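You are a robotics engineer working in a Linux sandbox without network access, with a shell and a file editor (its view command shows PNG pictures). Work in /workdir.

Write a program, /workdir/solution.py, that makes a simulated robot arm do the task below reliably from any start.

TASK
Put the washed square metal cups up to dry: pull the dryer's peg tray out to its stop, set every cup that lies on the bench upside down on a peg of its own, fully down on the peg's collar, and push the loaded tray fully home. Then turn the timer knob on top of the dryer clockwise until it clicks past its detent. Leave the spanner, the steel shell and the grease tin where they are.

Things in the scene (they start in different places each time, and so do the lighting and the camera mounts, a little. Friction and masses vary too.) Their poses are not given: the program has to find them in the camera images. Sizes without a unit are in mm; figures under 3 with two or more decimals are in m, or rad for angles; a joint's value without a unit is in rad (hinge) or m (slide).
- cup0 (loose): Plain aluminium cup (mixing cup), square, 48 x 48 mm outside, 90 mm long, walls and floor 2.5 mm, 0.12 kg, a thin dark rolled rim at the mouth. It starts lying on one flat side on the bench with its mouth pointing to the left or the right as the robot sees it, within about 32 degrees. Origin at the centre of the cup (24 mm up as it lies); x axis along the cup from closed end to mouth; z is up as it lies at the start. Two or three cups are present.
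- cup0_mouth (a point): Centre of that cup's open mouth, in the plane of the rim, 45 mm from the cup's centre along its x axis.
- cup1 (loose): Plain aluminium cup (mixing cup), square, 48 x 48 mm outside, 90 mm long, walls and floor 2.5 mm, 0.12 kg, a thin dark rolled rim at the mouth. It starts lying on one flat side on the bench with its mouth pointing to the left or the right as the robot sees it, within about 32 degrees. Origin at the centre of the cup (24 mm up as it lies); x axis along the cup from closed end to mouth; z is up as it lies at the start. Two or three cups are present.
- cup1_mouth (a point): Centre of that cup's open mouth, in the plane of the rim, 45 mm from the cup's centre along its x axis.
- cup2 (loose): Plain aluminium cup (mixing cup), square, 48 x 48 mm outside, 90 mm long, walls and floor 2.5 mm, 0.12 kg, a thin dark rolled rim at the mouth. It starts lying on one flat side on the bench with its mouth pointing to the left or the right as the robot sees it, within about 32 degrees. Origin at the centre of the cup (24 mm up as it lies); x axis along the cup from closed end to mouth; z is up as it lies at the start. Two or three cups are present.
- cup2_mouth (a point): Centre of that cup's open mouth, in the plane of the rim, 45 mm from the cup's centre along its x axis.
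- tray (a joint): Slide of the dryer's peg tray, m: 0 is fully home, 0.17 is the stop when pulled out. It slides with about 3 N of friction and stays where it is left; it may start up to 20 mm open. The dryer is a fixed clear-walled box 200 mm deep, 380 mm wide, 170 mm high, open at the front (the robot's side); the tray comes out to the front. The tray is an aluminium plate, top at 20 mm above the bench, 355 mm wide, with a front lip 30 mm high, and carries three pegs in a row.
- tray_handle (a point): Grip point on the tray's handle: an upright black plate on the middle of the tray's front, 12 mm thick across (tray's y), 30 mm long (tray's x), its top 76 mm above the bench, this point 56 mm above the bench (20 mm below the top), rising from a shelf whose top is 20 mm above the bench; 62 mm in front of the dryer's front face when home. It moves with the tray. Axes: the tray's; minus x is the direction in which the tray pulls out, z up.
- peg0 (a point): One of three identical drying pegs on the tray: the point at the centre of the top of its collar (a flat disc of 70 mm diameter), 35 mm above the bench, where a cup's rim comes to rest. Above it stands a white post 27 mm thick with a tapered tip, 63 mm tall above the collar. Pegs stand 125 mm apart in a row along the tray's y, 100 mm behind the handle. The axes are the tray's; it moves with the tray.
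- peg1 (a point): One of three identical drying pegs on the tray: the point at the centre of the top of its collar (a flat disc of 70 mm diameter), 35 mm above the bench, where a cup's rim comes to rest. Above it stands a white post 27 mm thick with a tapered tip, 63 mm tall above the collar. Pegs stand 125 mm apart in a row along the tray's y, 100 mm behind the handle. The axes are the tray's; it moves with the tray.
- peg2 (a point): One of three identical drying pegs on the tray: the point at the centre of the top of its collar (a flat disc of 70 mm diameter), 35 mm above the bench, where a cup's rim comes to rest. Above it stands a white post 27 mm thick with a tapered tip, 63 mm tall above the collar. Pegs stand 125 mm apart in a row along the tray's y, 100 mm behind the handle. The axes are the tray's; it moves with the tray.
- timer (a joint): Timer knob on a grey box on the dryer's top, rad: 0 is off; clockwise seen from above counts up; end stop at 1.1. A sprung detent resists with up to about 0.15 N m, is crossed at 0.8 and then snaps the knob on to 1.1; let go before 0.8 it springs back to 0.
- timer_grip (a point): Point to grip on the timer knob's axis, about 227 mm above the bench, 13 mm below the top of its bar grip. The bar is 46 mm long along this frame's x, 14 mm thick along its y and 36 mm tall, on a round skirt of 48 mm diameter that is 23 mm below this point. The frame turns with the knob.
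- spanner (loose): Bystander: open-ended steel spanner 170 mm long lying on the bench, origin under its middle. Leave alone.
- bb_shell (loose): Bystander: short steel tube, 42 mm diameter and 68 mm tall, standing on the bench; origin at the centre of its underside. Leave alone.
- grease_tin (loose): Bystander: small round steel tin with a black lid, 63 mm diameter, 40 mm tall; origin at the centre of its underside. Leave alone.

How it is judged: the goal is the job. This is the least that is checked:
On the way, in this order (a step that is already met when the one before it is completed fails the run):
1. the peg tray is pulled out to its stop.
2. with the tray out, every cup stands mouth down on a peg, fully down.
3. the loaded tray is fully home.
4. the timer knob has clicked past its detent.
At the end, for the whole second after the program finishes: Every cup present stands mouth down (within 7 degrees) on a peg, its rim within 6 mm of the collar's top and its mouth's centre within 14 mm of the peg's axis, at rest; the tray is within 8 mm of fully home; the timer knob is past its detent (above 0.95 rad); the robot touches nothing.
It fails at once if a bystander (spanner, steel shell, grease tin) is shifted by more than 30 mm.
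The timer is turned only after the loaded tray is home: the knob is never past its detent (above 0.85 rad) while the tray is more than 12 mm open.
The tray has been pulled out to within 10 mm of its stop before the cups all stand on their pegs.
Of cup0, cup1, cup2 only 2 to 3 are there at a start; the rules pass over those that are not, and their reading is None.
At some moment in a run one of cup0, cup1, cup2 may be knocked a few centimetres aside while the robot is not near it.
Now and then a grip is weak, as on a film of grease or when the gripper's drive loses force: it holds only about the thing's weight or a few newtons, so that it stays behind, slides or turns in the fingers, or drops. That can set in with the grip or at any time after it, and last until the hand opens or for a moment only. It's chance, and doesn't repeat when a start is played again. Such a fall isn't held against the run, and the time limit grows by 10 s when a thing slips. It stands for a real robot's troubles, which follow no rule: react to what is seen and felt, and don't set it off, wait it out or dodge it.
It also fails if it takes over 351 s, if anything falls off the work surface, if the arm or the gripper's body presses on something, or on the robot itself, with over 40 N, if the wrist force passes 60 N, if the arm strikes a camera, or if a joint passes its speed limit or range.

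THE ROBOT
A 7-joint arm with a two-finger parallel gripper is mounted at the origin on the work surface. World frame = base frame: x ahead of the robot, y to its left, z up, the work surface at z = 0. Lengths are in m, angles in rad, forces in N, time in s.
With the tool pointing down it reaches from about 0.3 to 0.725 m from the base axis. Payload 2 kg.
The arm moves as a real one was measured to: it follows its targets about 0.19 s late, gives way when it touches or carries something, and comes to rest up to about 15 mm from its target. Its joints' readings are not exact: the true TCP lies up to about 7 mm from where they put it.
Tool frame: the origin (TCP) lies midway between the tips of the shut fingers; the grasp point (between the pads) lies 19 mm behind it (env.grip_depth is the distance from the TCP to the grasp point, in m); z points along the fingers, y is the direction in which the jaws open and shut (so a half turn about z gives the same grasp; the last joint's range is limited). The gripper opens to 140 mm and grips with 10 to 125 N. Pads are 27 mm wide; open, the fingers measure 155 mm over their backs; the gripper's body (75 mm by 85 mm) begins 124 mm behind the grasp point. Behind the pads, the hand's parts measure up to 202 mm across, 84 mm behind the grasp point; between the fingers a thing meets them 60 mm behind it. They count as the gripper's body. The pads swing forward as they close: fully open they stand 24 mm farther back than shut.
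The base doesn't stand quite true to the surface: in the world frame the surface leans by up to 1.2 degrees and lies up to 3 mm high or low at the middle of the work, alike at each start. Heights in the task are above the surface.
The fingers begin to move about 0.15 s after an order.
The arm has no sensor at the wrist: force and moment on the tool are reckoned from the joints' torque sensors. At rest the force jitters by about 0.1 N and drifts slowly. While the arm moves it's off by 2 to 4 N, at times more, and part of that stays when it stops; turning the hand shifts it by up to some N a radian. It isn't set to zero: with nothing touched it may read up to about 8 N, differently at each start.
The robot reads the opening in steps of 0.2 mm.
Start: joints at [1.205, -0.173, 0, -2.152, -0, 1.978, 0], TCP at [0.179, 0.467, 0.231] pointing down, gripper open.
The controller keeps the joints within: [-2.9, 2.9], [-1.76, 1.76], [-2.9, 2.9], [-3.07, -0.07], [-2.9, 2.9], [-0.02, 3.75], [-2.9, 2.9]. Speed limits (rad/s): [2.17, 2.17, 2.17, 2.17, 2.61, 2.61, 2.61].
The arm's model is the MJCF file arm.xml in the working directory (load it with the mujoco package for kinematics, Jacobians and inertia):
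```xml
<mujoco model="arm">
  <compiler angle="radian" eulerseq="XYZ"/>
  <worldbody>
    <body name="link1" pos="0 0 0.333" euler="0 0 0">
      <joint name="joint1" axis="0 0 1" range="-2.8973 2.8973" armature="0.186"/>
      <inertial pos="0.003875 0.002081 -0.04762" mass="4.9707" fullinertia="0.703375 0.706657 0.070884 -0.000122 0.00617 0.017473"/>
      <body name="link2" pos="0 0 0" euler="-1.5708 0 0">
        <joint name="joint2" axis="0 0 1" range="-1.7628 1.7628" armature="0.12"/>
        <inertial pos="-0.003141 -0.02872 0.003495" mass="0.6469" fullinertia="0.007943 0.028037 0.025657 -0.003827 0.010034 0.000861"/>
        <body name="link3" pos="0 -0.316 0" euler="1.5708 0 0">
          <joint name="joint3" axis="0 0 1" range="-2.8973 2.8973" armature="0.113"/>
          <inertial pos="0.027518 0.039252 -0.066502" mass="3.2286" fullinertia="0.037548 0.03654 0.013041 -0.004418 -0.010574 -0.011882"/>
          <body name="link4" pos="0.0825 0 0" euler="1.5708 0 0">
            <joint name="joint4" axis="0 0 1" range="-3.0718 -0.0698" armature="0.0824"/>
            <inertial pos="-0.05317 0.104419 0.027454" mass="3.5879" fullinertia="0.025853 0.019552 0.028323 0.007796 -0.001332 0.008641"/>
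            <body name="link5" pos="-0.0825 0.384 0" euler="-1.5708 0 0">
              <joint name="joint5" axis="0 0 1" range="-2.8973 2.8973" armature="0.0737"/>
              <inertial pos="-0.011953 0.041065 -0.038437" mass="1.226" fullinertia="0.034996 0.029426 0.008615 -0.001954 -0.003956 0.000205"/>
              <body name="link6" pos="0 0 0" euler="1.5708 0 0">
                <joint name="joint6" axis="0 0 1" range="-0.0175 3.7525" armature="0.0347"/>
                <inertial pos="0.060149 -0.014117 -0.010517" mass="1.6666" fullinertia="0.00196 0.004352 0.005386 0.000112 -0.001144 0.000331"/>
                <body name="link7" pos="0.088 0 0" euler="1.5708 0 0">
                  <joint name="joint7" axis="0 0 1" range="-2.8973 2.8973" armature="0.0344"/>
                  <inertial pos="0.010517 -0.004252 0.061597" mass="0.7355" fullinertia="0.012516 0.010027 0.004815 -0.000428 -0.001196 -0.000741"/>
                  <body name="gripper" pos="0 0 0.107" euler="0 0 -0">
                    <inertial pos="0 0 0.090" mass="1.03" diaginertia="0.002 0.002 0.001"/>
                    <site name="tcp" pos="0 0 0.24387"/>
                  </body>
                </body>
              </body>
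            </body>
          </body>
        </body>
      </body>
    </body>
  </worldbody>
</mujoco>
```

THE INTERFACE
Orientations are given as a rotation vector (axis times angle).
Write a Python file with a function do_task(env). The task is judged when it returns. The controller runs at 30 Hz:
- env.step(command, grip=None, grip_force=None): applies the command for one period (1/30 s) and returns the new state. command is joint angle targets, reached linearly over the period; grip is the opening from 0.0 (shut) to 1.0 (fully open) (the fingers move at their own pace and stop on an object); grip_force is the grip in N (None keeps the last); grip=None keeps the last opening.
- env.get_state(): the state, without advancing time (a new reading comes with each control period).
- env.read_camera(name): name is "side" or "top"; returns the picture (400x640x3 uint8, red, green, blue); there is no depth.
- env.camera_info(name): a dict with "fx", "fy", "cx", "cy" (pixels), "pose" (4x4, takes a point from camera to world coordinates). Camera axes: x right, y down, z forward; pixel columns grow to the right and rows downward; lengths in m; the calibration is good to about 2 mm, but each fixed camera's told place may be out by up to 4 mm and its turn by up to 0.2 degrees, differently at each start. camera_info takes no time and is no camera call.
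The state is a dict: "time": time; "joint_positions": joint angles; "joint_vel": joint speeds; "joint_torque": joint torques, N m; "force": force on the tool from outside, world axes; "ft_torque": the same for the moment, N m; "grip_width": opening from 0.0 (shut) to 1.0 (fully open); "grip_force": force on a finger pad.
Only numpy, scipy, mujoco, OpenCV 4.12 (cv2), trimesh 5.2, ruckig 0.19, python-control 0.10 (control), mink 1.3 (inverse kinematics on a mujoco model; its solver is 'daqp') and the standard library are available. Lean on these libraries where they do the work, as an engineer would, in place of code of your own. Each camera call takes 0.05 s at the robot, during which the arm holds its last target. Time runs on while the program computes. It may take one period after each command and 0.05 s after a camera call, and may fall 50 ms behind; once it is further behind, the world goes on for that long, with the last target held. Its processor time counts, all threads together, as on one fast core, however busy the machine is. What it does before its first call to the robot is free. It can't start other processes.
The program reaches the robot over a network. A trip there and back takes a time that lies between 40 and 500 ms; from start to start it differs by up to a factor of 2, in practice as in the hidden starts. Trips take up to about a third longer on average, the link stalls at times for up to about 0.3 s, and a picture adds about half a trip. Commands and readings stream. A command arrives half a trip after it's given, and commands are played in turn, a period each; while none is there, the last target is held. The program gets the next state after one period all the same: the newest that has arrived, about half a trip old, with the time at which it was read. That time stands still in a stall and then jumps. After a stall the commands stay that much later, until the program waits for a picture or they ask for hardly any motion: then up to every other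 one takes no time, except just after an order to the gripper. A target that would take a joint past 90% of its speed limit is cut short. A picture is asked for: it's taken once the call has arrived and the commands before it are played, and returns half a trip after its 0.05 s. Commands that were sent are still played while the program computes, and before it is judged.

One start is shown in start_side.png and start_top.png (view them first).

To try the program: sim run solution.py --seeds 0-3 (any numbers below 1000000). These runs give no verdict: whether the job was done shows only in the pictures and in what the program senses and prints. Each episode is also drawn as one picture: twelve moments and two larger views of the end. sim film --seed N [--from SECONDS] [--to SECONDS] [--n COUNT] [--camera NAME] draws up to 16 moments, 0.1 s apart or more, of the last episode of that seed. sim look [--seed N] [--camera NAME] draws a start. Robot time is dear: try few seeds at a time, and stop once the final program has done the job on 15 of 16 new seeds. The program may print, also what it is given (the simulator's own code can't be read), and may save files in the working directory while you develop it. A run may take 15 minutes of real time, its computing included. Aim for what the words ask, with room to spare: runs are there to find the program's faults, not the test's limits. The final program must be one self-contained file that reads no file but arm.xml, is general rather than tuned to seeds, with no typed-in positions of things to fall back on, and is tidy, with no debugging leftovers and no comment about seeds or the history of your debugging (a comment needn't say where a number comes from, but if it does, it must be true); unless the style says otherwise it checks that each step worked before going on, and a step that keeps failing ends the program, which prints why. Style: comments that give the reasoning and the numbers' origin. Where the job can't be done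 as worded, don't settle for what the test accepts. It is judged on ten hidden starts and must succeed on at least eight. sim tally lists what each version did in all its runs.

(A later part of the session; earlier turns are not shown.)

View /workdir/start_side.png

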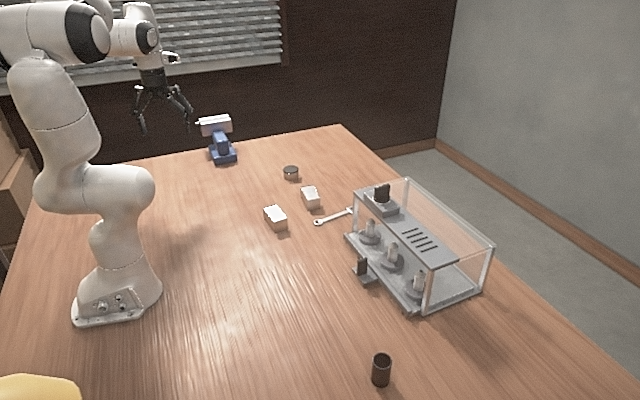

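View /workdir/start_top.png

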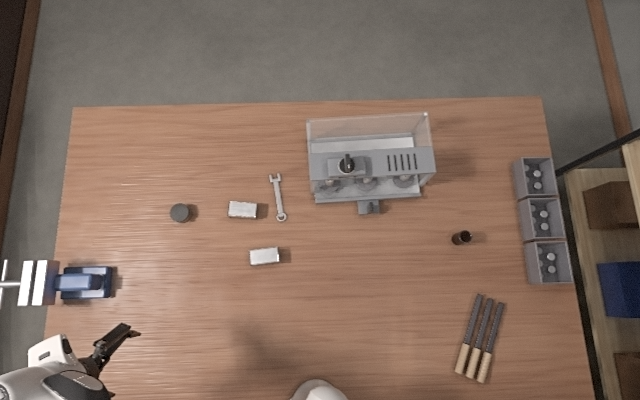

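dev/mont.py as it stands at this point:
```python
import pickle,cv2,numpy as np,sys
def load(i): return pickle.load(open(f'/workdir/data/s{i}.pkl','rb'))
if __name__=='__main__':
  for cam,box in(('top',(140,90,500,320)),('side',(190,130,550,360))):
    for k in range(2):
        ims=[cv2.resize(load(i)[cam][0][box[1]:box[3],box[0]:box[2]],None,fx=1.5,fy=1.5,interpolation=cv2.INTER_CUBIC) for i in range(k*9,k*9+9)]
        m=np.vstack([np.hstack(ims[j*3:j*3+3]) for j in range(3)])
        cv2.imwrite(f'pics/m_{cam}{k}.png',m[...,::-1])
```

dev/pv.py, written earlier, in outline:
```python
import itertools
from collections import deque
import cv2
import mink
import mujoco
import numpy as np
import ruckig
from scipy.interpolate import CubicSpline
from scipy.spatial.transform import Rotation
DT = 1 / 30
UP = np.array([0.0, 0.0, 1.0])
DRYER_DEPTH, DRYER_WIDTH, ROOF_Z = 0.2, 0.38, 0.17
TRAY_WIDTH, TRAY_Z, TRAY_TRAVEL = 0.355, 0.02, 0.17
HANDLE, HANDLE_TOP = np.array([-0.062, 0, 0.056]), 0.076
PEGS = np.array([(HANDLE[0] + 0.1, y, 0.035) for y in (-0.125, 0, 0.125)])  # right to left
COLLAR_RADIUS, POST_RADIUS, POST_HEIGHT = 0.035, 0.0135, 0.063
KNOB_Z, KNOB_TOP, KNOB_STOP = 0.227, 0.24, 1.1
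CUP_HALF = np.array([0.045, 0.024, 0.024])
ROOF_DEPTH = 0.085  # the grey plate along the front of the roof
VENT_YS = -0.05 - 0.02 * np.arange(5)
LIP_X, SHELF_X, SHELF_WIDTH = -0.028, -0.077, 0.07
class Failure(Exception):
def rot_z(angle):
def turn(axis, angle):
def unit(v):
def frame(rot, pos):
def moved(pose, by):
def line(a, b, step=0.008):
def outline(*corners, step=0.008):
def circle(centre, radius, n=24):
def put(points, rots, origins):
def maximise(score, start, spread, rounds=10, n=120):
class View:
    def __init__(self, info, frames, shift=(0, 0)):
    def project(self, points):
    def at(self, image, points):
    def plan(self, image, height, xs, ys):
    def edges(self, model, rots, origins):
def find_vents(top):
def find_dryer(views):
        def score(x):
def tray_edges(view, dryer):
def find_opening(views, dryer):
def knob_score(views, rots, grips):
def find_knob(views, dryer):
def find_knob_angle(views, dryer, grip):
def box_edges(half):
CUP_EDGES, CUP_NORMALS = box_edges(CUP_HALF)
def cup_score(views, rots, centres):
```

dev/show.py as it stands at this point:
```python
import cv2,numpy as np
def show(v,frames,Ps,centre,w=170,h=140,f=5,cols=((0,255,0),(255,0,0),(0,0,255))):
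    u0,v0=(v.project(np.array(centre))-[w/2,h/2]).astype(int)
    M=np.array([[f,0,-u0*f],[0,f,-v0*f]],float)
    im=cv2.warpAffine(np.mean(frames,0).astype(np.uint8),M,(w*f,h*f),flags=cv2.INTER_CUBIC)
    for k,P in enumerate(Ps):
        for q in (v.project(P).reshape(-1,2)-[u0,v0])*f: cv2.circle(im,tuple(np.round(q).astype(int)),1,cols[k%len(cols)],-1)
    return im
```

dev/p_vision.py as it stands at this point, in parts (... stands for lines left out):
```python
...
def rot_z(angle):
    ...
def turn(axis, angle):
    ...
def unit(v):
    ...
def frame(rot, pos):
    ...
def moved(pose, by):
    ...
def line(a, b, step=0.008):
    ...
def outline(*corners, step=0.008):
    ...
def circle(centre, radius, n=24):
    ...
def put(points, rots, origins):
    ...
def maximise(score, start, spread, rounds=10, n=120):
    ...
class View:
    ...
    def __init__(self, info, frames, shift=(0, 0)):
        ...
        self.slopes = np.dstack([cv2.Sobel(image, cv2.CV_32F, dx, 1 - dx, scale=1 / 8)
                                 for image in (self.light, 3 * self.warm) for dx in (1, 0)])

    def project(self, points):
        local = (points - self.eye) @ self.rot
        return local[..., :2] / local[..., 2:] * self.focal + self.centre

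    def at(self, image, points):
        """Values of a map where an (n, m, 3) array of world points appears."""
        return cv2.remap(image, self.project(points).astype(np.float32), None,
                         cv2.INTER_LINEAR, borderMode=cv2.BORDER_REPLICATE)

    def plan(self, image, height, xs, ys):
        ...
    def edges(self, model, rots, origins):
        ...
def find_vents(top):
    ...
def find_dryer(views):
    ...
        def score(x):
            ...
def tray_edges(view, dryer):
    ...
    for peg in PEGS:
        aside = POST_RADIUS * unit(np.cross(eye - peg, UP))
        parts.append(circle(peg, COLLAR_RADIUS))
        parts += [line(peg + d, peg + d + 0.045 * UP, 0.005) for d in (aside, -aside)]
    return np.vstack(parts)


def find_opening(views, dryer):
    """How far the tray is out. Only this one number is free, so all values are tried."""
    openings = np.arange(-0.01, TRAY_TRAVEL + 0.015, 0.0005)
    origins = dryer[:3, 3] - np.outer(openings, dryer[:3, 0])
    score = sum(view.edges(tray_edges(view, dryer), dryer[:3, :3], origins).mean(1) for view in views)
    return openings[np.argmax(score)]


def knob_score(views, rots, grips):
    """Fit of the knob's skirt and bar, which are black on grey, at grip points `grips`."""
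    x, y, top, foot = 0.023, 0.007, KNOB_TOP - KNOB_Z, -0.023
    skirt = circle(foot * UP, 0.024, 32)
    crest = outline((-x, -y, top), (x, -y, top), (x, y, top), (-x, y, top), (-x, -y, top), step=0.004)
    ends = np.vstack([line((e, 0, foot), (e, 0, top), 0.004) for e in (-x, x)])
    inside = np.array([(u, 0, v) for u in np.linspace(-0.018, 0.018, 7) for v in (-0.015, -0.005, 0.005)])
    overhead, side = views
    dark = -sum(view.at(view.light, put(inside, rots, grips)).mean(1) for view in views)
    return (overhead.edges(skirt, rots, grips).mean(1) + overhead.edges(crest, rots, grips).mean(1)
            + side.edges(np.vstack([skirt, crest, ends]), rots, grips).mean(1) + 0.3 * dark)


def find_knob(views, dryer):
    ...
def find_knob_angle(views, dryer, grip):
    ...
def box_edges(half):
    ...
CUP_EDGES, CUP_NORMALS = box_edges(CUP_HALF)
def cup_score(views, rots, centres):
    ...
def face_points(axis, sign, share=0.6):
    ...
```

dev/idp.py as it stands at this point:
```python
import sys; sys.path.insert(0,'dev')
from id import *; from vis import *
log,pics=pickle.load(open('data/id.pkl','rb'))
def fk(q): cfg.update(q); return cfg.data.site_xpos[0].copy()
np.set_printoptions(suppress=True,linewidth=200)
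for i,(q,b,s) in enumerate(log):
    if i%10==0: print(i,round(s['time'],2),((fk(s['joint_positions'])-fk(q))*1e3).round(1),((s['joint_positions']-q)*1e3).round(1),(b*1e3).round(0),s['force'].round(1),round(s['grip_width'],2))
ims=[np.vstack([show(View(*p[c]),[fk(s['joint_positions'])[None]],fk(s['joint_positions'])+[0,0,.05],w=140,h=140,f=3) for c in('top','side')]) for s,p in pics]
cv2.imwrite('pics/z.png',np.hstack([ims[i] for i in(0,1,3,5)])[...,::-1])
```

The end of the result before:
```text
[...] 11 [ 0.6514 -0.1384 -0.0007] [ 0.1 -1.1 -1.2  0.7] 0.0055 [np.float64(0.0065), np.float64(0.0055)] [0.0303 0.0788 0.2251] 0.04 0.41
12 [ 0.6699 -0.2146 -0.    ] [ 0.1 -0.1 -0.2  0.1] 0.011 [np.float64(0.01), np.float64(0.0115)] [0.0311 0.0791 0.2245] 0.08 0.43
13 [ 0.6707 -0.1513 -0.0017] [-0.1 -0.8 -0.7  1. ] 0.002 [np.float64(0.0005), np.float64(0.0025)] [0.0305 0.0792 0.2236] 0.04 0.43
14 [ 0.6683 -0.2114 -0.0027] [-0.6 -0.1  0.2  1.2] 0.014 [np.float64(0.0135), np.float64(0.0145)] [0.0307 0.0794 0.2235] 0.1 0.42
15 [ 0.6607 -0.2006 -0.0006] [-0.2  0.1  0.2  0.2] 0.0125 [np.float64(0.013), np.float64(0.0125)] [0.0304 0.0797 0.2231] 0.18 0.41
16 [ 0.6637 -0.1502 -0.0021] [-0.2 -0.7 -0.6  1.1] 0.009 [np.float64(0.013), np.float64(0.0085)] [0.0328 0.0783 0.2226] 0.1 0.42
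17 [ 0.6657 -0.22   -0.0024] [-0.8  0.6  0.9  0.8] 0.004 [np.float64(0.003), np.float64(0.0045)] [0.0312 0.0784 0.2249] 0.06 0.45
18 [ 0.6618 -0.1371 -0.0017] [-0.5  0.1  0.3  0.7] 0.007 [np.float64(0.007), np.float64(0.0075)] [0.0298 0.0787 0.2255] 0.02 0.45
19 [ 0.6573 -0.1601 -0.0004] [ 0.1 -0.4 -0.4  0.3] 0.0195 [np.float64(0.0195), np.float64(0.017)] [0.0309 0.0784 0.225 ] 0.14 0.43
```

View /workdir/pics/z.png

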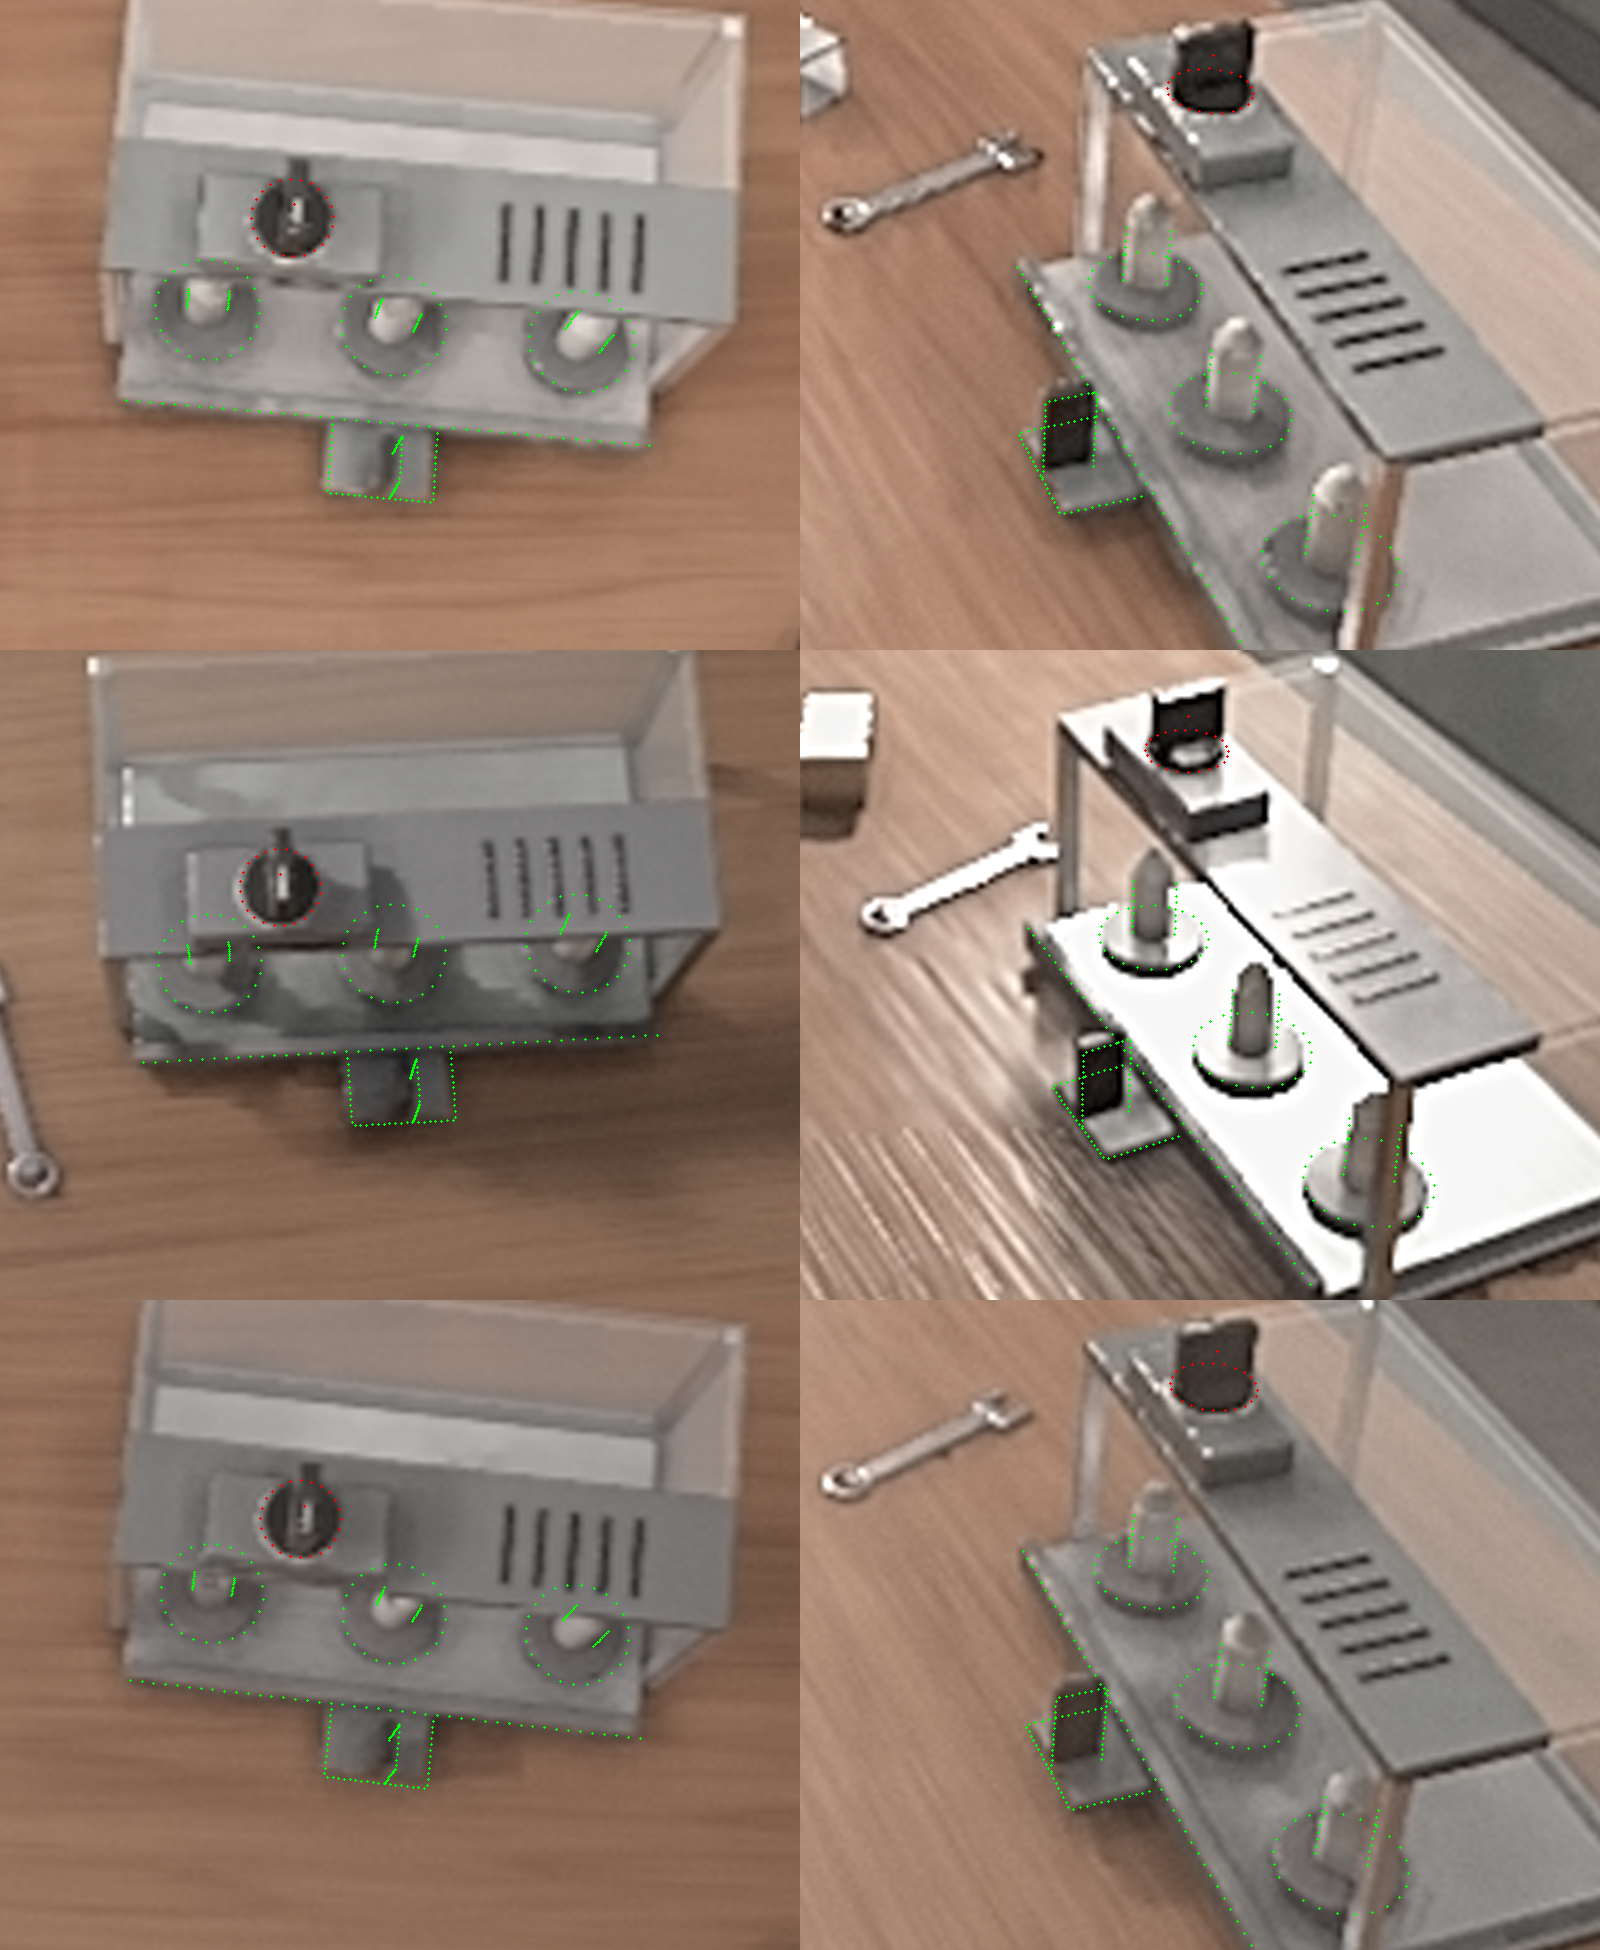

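```bash
cd /workdir; python - <<'E'
s=open('dev/p_vision.py').read()
a=s.index('def find_opening');b=s.index('def knob_score')
s=s[:a]+'''def find_tray(views, dryer):
    """The tray's frame (the dryer's when it is home) and how far it is out."""
    rot = dryer[:3, :3]
    models = [tray_edges(view, dryer) for view in views]

    def score(origins):
        return sum(view.edges(model, rot, origins).mean(1) for view, model in zip(views, models))

    rail = dryer[:3, 3] - np.outer(np.arange(-0.01, TRAY_TRAVEL + 0.015, 0.001), rot[:, 0])
    # Off the rail by a little, too: the bench's lean shifts the tray against the roof.
    origin, _ = maximise(score, rail[np.argmax(score(rail))], [0.002] * 3, rounds=6)
    return frame(rot, origin), (dryer[:3, 3] - origin) @ rot[:, 0]


'''+s[b:]
s+='''

def bench_warmth(view, centre):
    """Warmth of the wood around a place."""
    ring = circle(centre * [1, 1, 0], 0.09, 32)[None, :, :3]
    return np.percentile(view.at(view.warm, ring), 70)


def openness(views, cup):
    """Evidence that the mouth is at the cup's +x end (positive) or at the other (negative).
    A closed end mirrors the wood; an open one shows the cup's grey inside."""
    evidence = 0
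    for view in views:
        facing = unit(view.eye - cup[:3, 3]) @ cup[:3, 0]
        end = put(face_points(0, np.sign(facing)), cup[:3, :3], cup[None, :3, 3])
        wood = view.at(view.warm, end).mean() / bench_warmth(view, cup[:3, 3])
        print('   %.2f %.2f'%(facing,wood),end='')
        evidence += facing * np.clip((0.6 - wood) / 0.3, -1, 1)
    return evidence


def grey_patches(top, dryer, opening):
    """(centre, size, yaw) of each grey patch on the bench within reach, outside the dryer."""
    step = 0.002
    xs, ys = np.arange(0.18, 0.8, step), np.arange(-0.58, 0.58, step)
    warm = top.plan(top.warm, 2 * CUP_HALF[2], xs, ys)
    # Glare pales the wood, so grey is judged against the wood nearby, not one fixed level.
    wood = cv2.blur(cv2.morphologyEx(cv2.blur(warm, (9, 9)), cv2.MORPH_CLOSE, np.ones((55, 55), np.uint8)), (15, 15))
    grey = (warm < 0.5 * wood) & (wood > 0.05)
    grey = cv2.morphologyEx(grey.astype(np.uint8), cv2.MORPH_OPEN,
                            cv2.getStructuringElement(cv2.MORPH_ELLIPSE, (15, 15)))
    return grey,warm,wood
'''
open('dev/p_vision.py','w').write(s)
E
cat dev/p_head.py dev/p_vision.py > dev/pv.py
cat > dev/t3.py <<'E'
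import sys,time; sys.path.insert(0,'dev')
from mont import load
from pv import *; from show import show
C=('top','side');ims=[]
for i in range(20):
    d=load(i);  V=[View(d[c+'_info'],d[c][:2]) for c in C]
    g,w,wood=grey_patches(V[0],None,0)
    im=np.dstack([np.clip(w*1200,0,255).astype(np.uint8)]*3); im[g>0,0]=255
    ims.append(cv2.resize(im[::-1,::-1],None,fx=.75,fy=.75))
cv2.imwrite('pics/z.png',np.vstack([np.hstack(ims[k*4:k*4+4]) for k in range(5)]))
E
python dev/t3.py
```

View /workdir/pics/z.png

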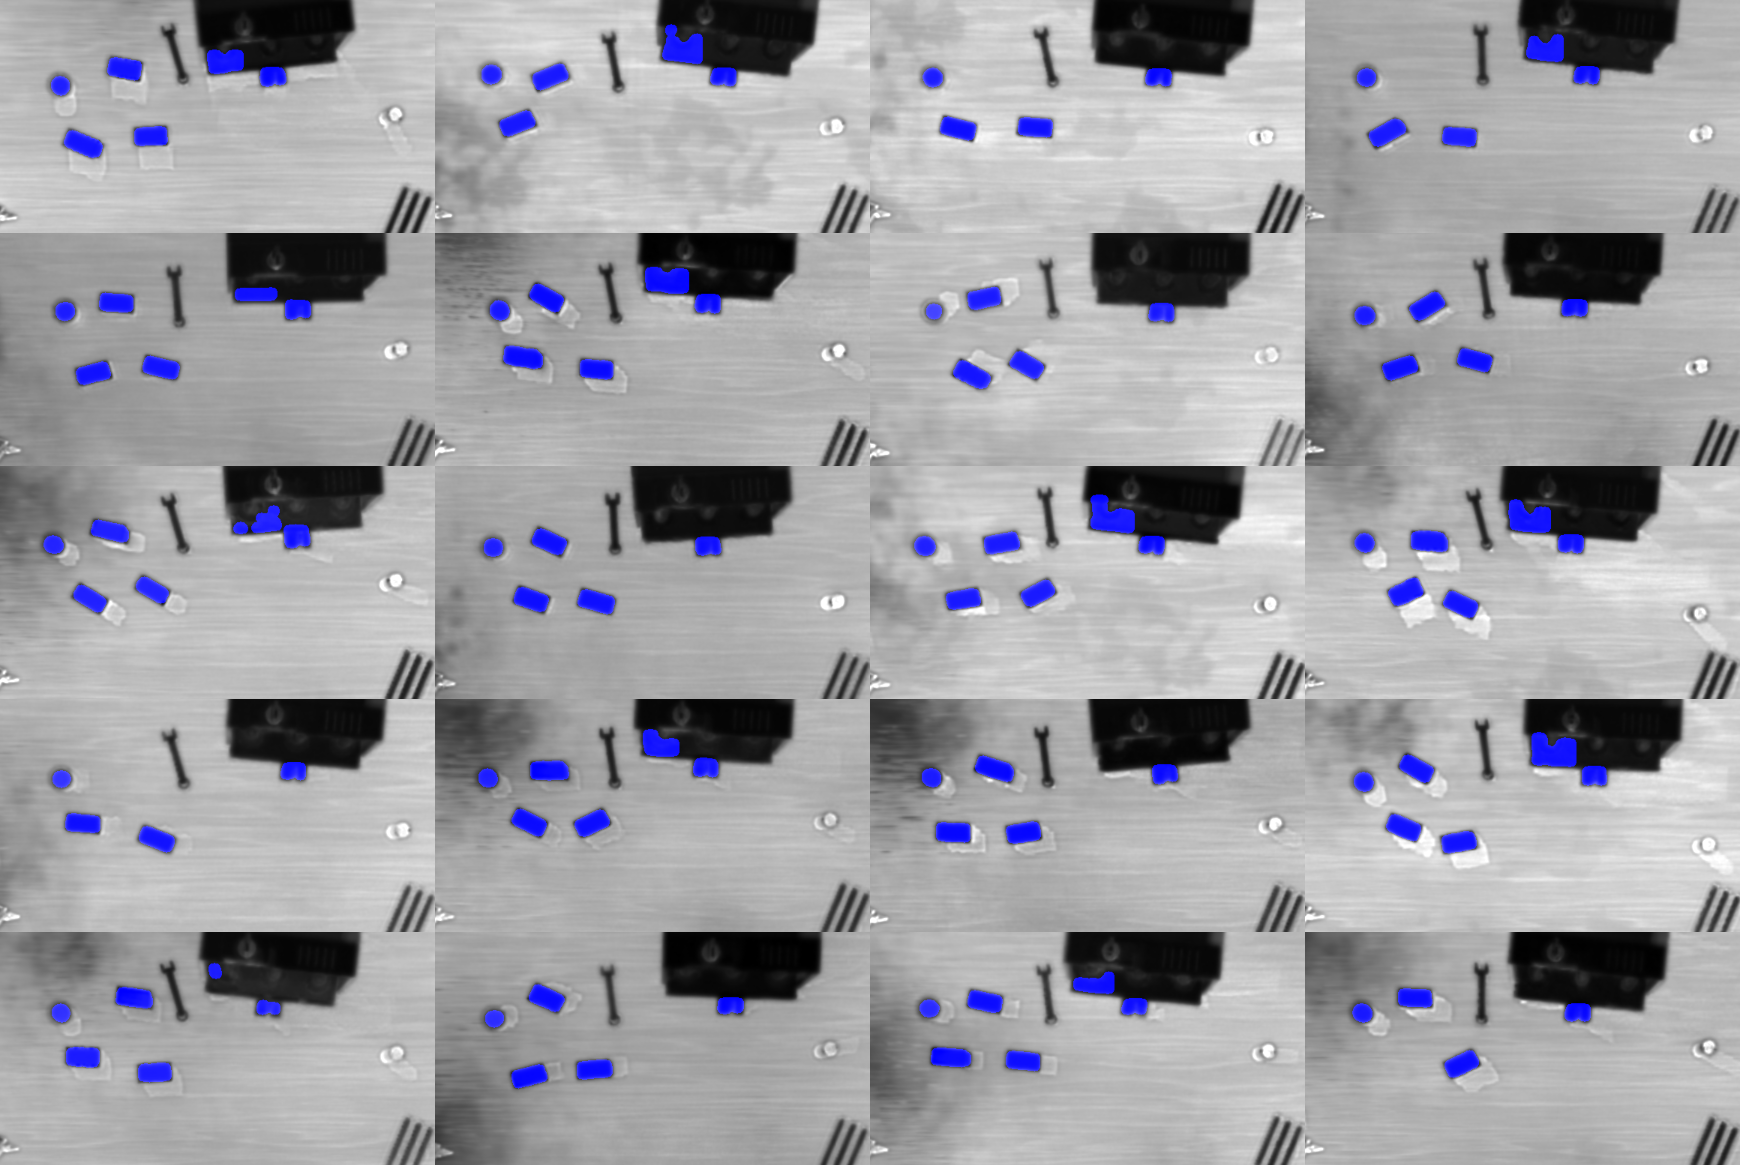

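```bash
cd /workdir; python - <<'E'
s=open('dev/p_vision.py').read()
a=s.index('def grey_patches')
s=s[:a]+'''def silhouette(view, points, grow=0):
    """Mask of the pixels that the hull of some world points covers."""
    mask = np.zeros(view.light.shape, np.uint8)
    cv2.fillConvexPoly(mask, cv2.convexHull(np.round(view.project(points)).astype(np.int32)), 1)
    return cv2.dilate(mask, np.ones((2 * grow + 1,) * 2, np.uint8)) > 0


def corners(pose, half):
    return np.array(list(itertools.product((1, -1), repeat=3))) * half @ pose[:3, :3].T + pose[:3, 3]


def grey_on_bench(top, fixtures):
    """Mask of what is grey on the wood within the arm's reach, the fixtures left out."""
    # Glare pales the wood, so grey is judged against the wood nearby, not one fixed level.
    wood = cv2.morphologyEx(cv2.blur(top.warm, (5, 5)), cv2.MORPH_CLOSE, np.ones((45, 45), np.uint8))
    grey = top.warm < 0.5 * cv2.blur(wood, (9, 9))
    arc = rot_z(np.linspace(-1.2, 1.2, 20))[:, :, 0] * 0.76
    grey &= silhouette(top, np.clip(arc, [0.24, -0.56, 0], [1, 0.56, 0]))
    for pose, half in fixtures:
        grey &= ~silhouette(top, corners(pose, half), grow=1)
    return grey


def fit_cup(views, mask, near, standing, floor):
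    """Best pose and its score for a cup, lying or standing at height `floor`, in a patch of mask."""
    top = views[0]
    base = turn([0, 1, 0], np.pi / 2) if standing else np.eye(3)
    half = abs(base @ CUP_HALF)
    step = 0.003
    grid = np.arange(-50, 51) * step
    patch = top.plan(mask.astype(np.float32), floor + 2 * half[2], near[0] + grid, near[1] + grid)
    gx, gy = np.meshgrid(grid[30:-30], grid[30:-30], indexing="ij")
    guesses = []
    for yaw in np.radians(np.arange(0, 90 if standing else 180, 10)):
        outside = np.maximum(abs(gx * np.cos(yaw) + gy * np.sin(yaw)) - half[0],
                             abs(gy * np.cos(yaw) - gx * np.sin(yaw)) - half[1])
        template = np.select([outside < 0, outside < 0.009], [1, -0.5]).astype(np.float32)
        _, match, _, (j, i) = cv2.minMaxLoc(cv2.filter2D(patch, -1, template))
        guesses.append((match, near[0] + grid[i], near[1] + grid[j], floor + half[2], yaw))
    lid = face_points(0, -1, 0.8) if standing else face_points(2, 1, 0.8)
    cover = mask.astype(np.float32)

    def score(x):
        rots = rot_z(x[:, 3]) @ base
        covered = top.at(cover, put(lid, rots, x[:, :3])).mean(1)
        return cup_score(views, rots, x[:, :3]) - 0.5 * (1 - covered) - ((x[:, 2] - floor - half[2]) / 0.05) ** 2

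    x, value = maximise(score, max(guesses)[1:], [0.005, 0.005, 0.003, 0.1])
    return frame(rot_z(x[3]) @ base, x[:3]), value


def find_things(views, mask):
    """Cups (poses) and other things (places) in a mask of the top picture. Each cup found is
    rubbed out of the mask, so that things which touch are still told apart."""
    top, cups, others = views[0], [], []
    mask = mask.copy()
    while True:
        # A 9-pixel disc, about 28 mm, fits in a cup but not in the spanner or a streak of glare.
        solid = cv2.morphologyEx(mask.astype(np.uint8), cv2.MORPH_OPEN,
                                 cv2.getStructuringElement(cv2.MORPH_ELLIPSE, (9, 9)))
        count, labels, stats, middles = cv2.connectedComponentsWithStats(solid)
        if count == 1 or stats[1:, cv2.CC_STAT_AREA].max() < 130:  # half a cup's end
            return cups, others
        k = 1 + np.argmax(stats[1:, cv2.CC_STAT_AREA])
        patch = cv2.dilate((labels == k).astype(np.uint8), np.ones((3, 3), np.uint8)) > 0
        near = top.locate(middles[k], 2 * CUP_HALF[2])
        fits = [fit_cup(views, patch, near, standing, 0) for standing in (False, True)]
        cup, value = max(fits, key=lambda fit: fit[1])
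        print(' ',near.round(2),np.round([f[1] for f in fits],2),stats[k,4],end='')
        if value > 0.3:
            cups.append(cup)
            mask &= ~silhouette(top, corners(cup, CUP_HALF), grow=1)
        else:
            others.append(near)
            mask &= ~patch
'''
s=s.replace('''    def at(self, image''','''    def locate(self, pixel, height):
        ray = self.rot @ [*(pixel - self.centre) / self.focal, 1]
        return self.eye + ray * (height - self.eye[2]) / ray[2]

    def at(self, image''')
s+='''

def box(pose, low, high):
    """(pose, half sizes) of a box given by two corners in a frame."""
    low, high = np.array(low), np.array(high)
    return moved(pose, pose[:3, :3] @ (low + high) / 2), (high - low) / 2


def dryer_boxes(dryer, tray):
    w, t, s = DRYER_WIDTH / 2, TRAY_WIDTH / 2, SHELF_WIDTH / 2
    return [box(dryer, (0, -w, 0), (DRYER_DEPTH, w, ROOF_Z)),
            box(tray, (LIP_X, -t, 0), (TRAY_TRAVEL, t, PEGS[0, 2])),
            box(tray, (SHELF_X, -s, 0), (LIP_X, s, TRAY_Z))]
'''
open('dev/p_vision.py','w').write(s)
E
cat dev/p_head.py dev/p_vision.py > dev/pv.py
cat > dev/t3.py <<'E'
import sys,time; sys.path.insert(0,'dev')
from mont import load
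from pv import *; from show import show
C=('top','side');ims=[];Z=[]
for i in range(20):
    d=load(i);  V=[View(d[c+'_info'],d[c][:2]) for c in C]
    D,sh=find_dryer(V); V=[View(d[c+'_info'],d[c][:2],s) for c,s in zip(C,sh)]
    T,o=find_tray(V,D);t=time.process_time()
    print(i,end='');cups,oth=find_things(V,grey_on_bench(V[0],dryer_boxes(D,T)));print(' t',round(time.process_time()-t,2))
    for c in cups: print(' -> %.2f z %.1f|'%(openness(V,c),c[2,3]*1e3-24),end=''); Z.append(c[:3,3])
    print()
    if i in(0,5,6,8,11,19): ims.append(np.hstack([show(v,d[c],[put(CUP_EDGES[:,:3],u[:3,:3],u[None,:3,3]) for u in cups],[.48,.26,.02],w=115,h=95,f=4) for v,c in zip(V,C)]))
cv2.imwrite('pics/z.png',np.hstack([np.vstack(ims[:3]),np.vstack(ims[3:])])[...,::-1])
E
python dev/t3.py
```

View /workdir/pics/z.png

```text
0  [0.42 0.35 0.05] [0.46 0.36] 485  [0.44 0.17 0.05] [0.54 0.32] 416  [0.62 0.24 0.05] [0.5  0.32] 393  [0.57 0.41 0.05] [0.1  0.19] 186 t 0.47
   -0.31 0.18   -0.84 0.14 -> -1.15 z 2.8|   -0.16 0.82   -0.79 1.10 -> 0.91 z -1.0|   -0.25 1.05   -0.84 1.03 -> 1.09 z 0.9|
1  [0.47 0.36 0.05] [0.49 0.23] 438  [0.59 0.27 0.05] [0.49 0.25] 419 t 0.24
   -0.25 0.61   -0.71 0.77 -> 0.41 z 3.3|   -0.14 0.36   -0.62 0.26 -> -0.73 z -0.3|
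2  [0.46 0.34 0.05] [0.6  0.42] 441  [0.46 0.14 0.05] [0.65 0.42] 433  [0.59 0.41 0.05] [-0.03  0.19] 174 t 0.36
   -0.29 0.87   -0.86 0.93 -> 1.12 z 4.5|   -0.13 0.47   -0.80 1.09 -> 0.74 z 1.8|
3  [0.45 0.36 0.05] [0.55 0.21] 441  [0.44 0.17 0.05] [0.62 0.4 ] 398  [0.59 0.41 0.05] [-0.05  0.17] 152 t 0.36
   -0.23 0.28   -0.66 0.19 -> -0.89 z 5.4|   -0.18 0.59   -0.82 1.63 -> 0.82 z 2.3|
4  [0.44 0.15 0.05] [0.59 0.41] 439  [0.43 0.33 0.05] [0.61 0.3 ] 411  [0.61 0.27 0.05] [0.58 0.28] 367  [0.59 0.4  0.05] [-0.01  0.21] 188 t 0.48
   -0.16 0.30   -0.82 0.14 -> -0.99 z 0.4|   -0.25 0.97   -0.77 1.45 -> 1.02 z 1.5|   -0.25 0.91   -0.82 1.11 -> 1.07 z 1.9|
5  [0.47 0.34 0.05] [0.58 0.42] 502  [0.44 0.15 0.05] [0.56 0.38] 434  [0.63 0.28 0.05] [0.58 0.44] 389  [0.59 0.4  0.05] [0.07 0.28] 185 t 0.52
   -0.30 0.10   -0.86 0.08 -> -1.16 z 5.0|   -0.15 0.65   -0.82 1.22 -> 0.84 z 0.9|   -0.31 1.23   -0.85 1.29 -> 1.17 z 5.4|
6  [0.42 0.31 0.05] [0.51 0.32] 477  [0.45 0.16 0.05] [0.5  0.34] 416  [0.63 0.27 0.05] [0.46 0.2 ] 407  [0.59 0.41 0.05] [-0.01  0.16] 130 t 0.48
   -0.27 0.28   -0.82 0.25 -> -1.09 z 2.4|   -0.19 0.53   -0.81 1.03 -> 0.76 z 1.1|   -0.20 0.72   -0.73 0.93 -> 0.81 z 1.3|
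7  [0.44 0.33 0.05] [0.54 0.26] 430  [0.46 0.13 0.05] [0.61 0.43] 418  [0.6  0.25 0.05] [0.55 0.3 ] 398  [0.58 0.42 0.05] [0.07 0.24] 200 t 0.51
   -0.24 0.88   -0.73 1.11 -> 0.96 z 3.7|   -0.16 0.58   -0.82 1.16 -> 0.81 z 2.2|   -0.09 0.37   -0.54 0.18 -> -0.60 z 4.1|
8  [0.44 0.34 0.05] [0.5  0.32] 381  [0.46 0.17 0.05] [0.51 0.33] 378  [0.62 0.29 0.05] [0.49 0.32] 377 t 0.35
   -0.29 1.10   -0.82 1.11 -> 1.11 z 4.7|   -0.20 0.29   -0.79 1.10 -> 0.59 z 1.3|   -0.29 0.36   -0.85 0.47 -> -0.61 z 5.4|
9  [0.44 0.15 0.05] [0.67 0.53] 471  [0.44 0.32 0.05] [0.55 0.35] 444  [0.6  0.27 0.05] [0.53 0.34] 413  [0.58 0.42 0.05] [-0.   0.2] 183 t 0.48
   -0.15 0.30   -0.82 0.09 -> -0.97 z 0.3|   -0.28 1.05   -0.84 0.99 -> 1.12 z 2.7|   -0.29 0.98   -0.85 0.81 -> 0.89 z 0.7|
10  [0.46 0.13 0.05] [0.5  0.27] 415  [0.45 0.33 0.05] [0.49 0.26] 413  [0.6  0.23 0.05] [0.49 0.24] 385  [0.58 0.43 0.05] [0.02 0.19] 131 t 0.48
   -0.07 0.39   -0.59 0.96 -> 0.54 z 2.5|   -0.27 0.40   -0.80 0.94 -> 0.62 z 2.5|   -0.17 0.34   -0.73 0.27 -> -0.87 z 4.0|
11  [0.46 0.31 0.05] [0.53 0.24] 460  [0.6  0.25 0.05] [0.57 0.28] 450  [0.43 0.16 0.05] [0.59 0.39] 444  [0.59 0.42 0.05] [-0.04  0.21] 155 t 0.48
   -0.20 0.92   -0.68 0.97 -> 0.88 z 2.9|   -0.22 0.33   -0.80 0.19 -> -1.00 z 3.4|   -0.17 0.63   -0.80 1.03 -> 0.82 z -0.5|
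12  [0.43 0.16 0.05] [0.56 0.38] 433  [0.47 0.36 0.05] [0.52 0.4 ] 392  [0.59 0.41 0.05] [0.06 0.24] 157 t 0.36
   -0.17 0.32   -0.80 0.15 -> -0.97 z 4.5|   -0.31 0.96   -0.85 1.01 -> 1.17 z 5.7|
13  [0.61 0.27 0.05] [0.56 0.28] 429  [0.47 0.16 0.05] [0.61 0.24] 426  [0.47 0.33 0.05] [0.59 0.4 ] 414 t 0.36
   -0.24 0.24   -0.80 0.15 -> -1.04 z 4.8|   -0.10 0.41   -0.62 1.22 -> 0.56 z 0.4|   -0.29 0.81   -0.83 1.21 -> 1.04 z 2.4|
14  [0.61 0.24 0.05] [0.64 0.39] 449  [0.44 0.35 0.05] [0.55 0.4 ] 442  [0.44 0.17 0.05] [0.61 0.33] 436  [0.59 0.41 0.05] [0.08 0.27] 177 t 0.48
   -0.27 0.15   -0.85 0.11 -> -1.13 z 2.6|   -0.30 1.16   -0.85 1.18 -> 1.16 z 1.0|   -0.15 0.55   -0.76 1.28 -> 0.74 z -1.7|
15  [0.42 0.17 0.05] [0.62 0.33] 439  [0.46 0.31 0.05] [0.53 0.33] 428  [0.62 0.28 0.05] [0.55 0.36] 368  [0.58 0.42 0.05] [0.08 0.26] 180 t 0.47
   -0.17 0.27   -0.77 0.17 -> -0.94 z 1.3|   -0.30 1.08   -0.85 0.67 -> 0.51 z 3.4|   -0.33 0.96   -0.85 1.06 -> 1.18 z 4.9|
16  [0.46 0.36 0.05] [0.51 0.35] 413  [0.42 0.17 0.05] [0.57 0.36] 410  [0.62 0.22 0.05] [0.53 0.26] 396  [0.58 0.41 0.05] [0.04 0.19] 169 t 0.46
   -0.30 1.00   -0.84 1.21 -> 1.14 z 1.0|   -0.15 0.71   -0.78 1.25 -> 0.84 z 0.2|   -0.22 0.38   -0.82 0.21 -> -0.98 z 2.3|
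17  [0.42 0.33 0.05] [0.54 0.27] 440  [0.44 0.15 0.05] [0.61 0.31] 432  [0.63 0.28 0.05] [0.51 0.39] 413  [0.57 0.42 0.05] [0.09 0.24] 170 t 0.45
   -0.25 0.74   -0.79 1.02 -> 0.90 z 0.9|   -0.14 0.26   -0.79 0.00 -> -0.93 z 1.2|   -0.30 0.85   -0.86 1.04 -> 1.12 z 3.9|
18  [0.47 0.36 0.05] [0.58 0.4 ] 462  [0.46 0.17 0.05] [0.59 0.39] 407  [0.62 0.27 0.05] [0.57 0.41] 390 t 0.34
   -0.32 0.17   -0.86 0.13 -> -1.18 z 4.8|   -0.18 0.48   -0.82 1.26 -> 0.75 z 0.1|   -0.28 0.82   -0.85 1.17 -> 1.05 z 3.2|
19  [0.45 0.16 0.05] [0.59 0.24] 417  [0.62 0.29 0.05] [0.49 0.33] 359  [0.58 0.42 0.05] [0.05 0.27] 156 t 0.35
   -0.12 0.45   -0.63 1.29 -> 0.57 z 3.2|   -0.27 0.91   -0.82 1.33 -> 1.08 z 6.6|
```

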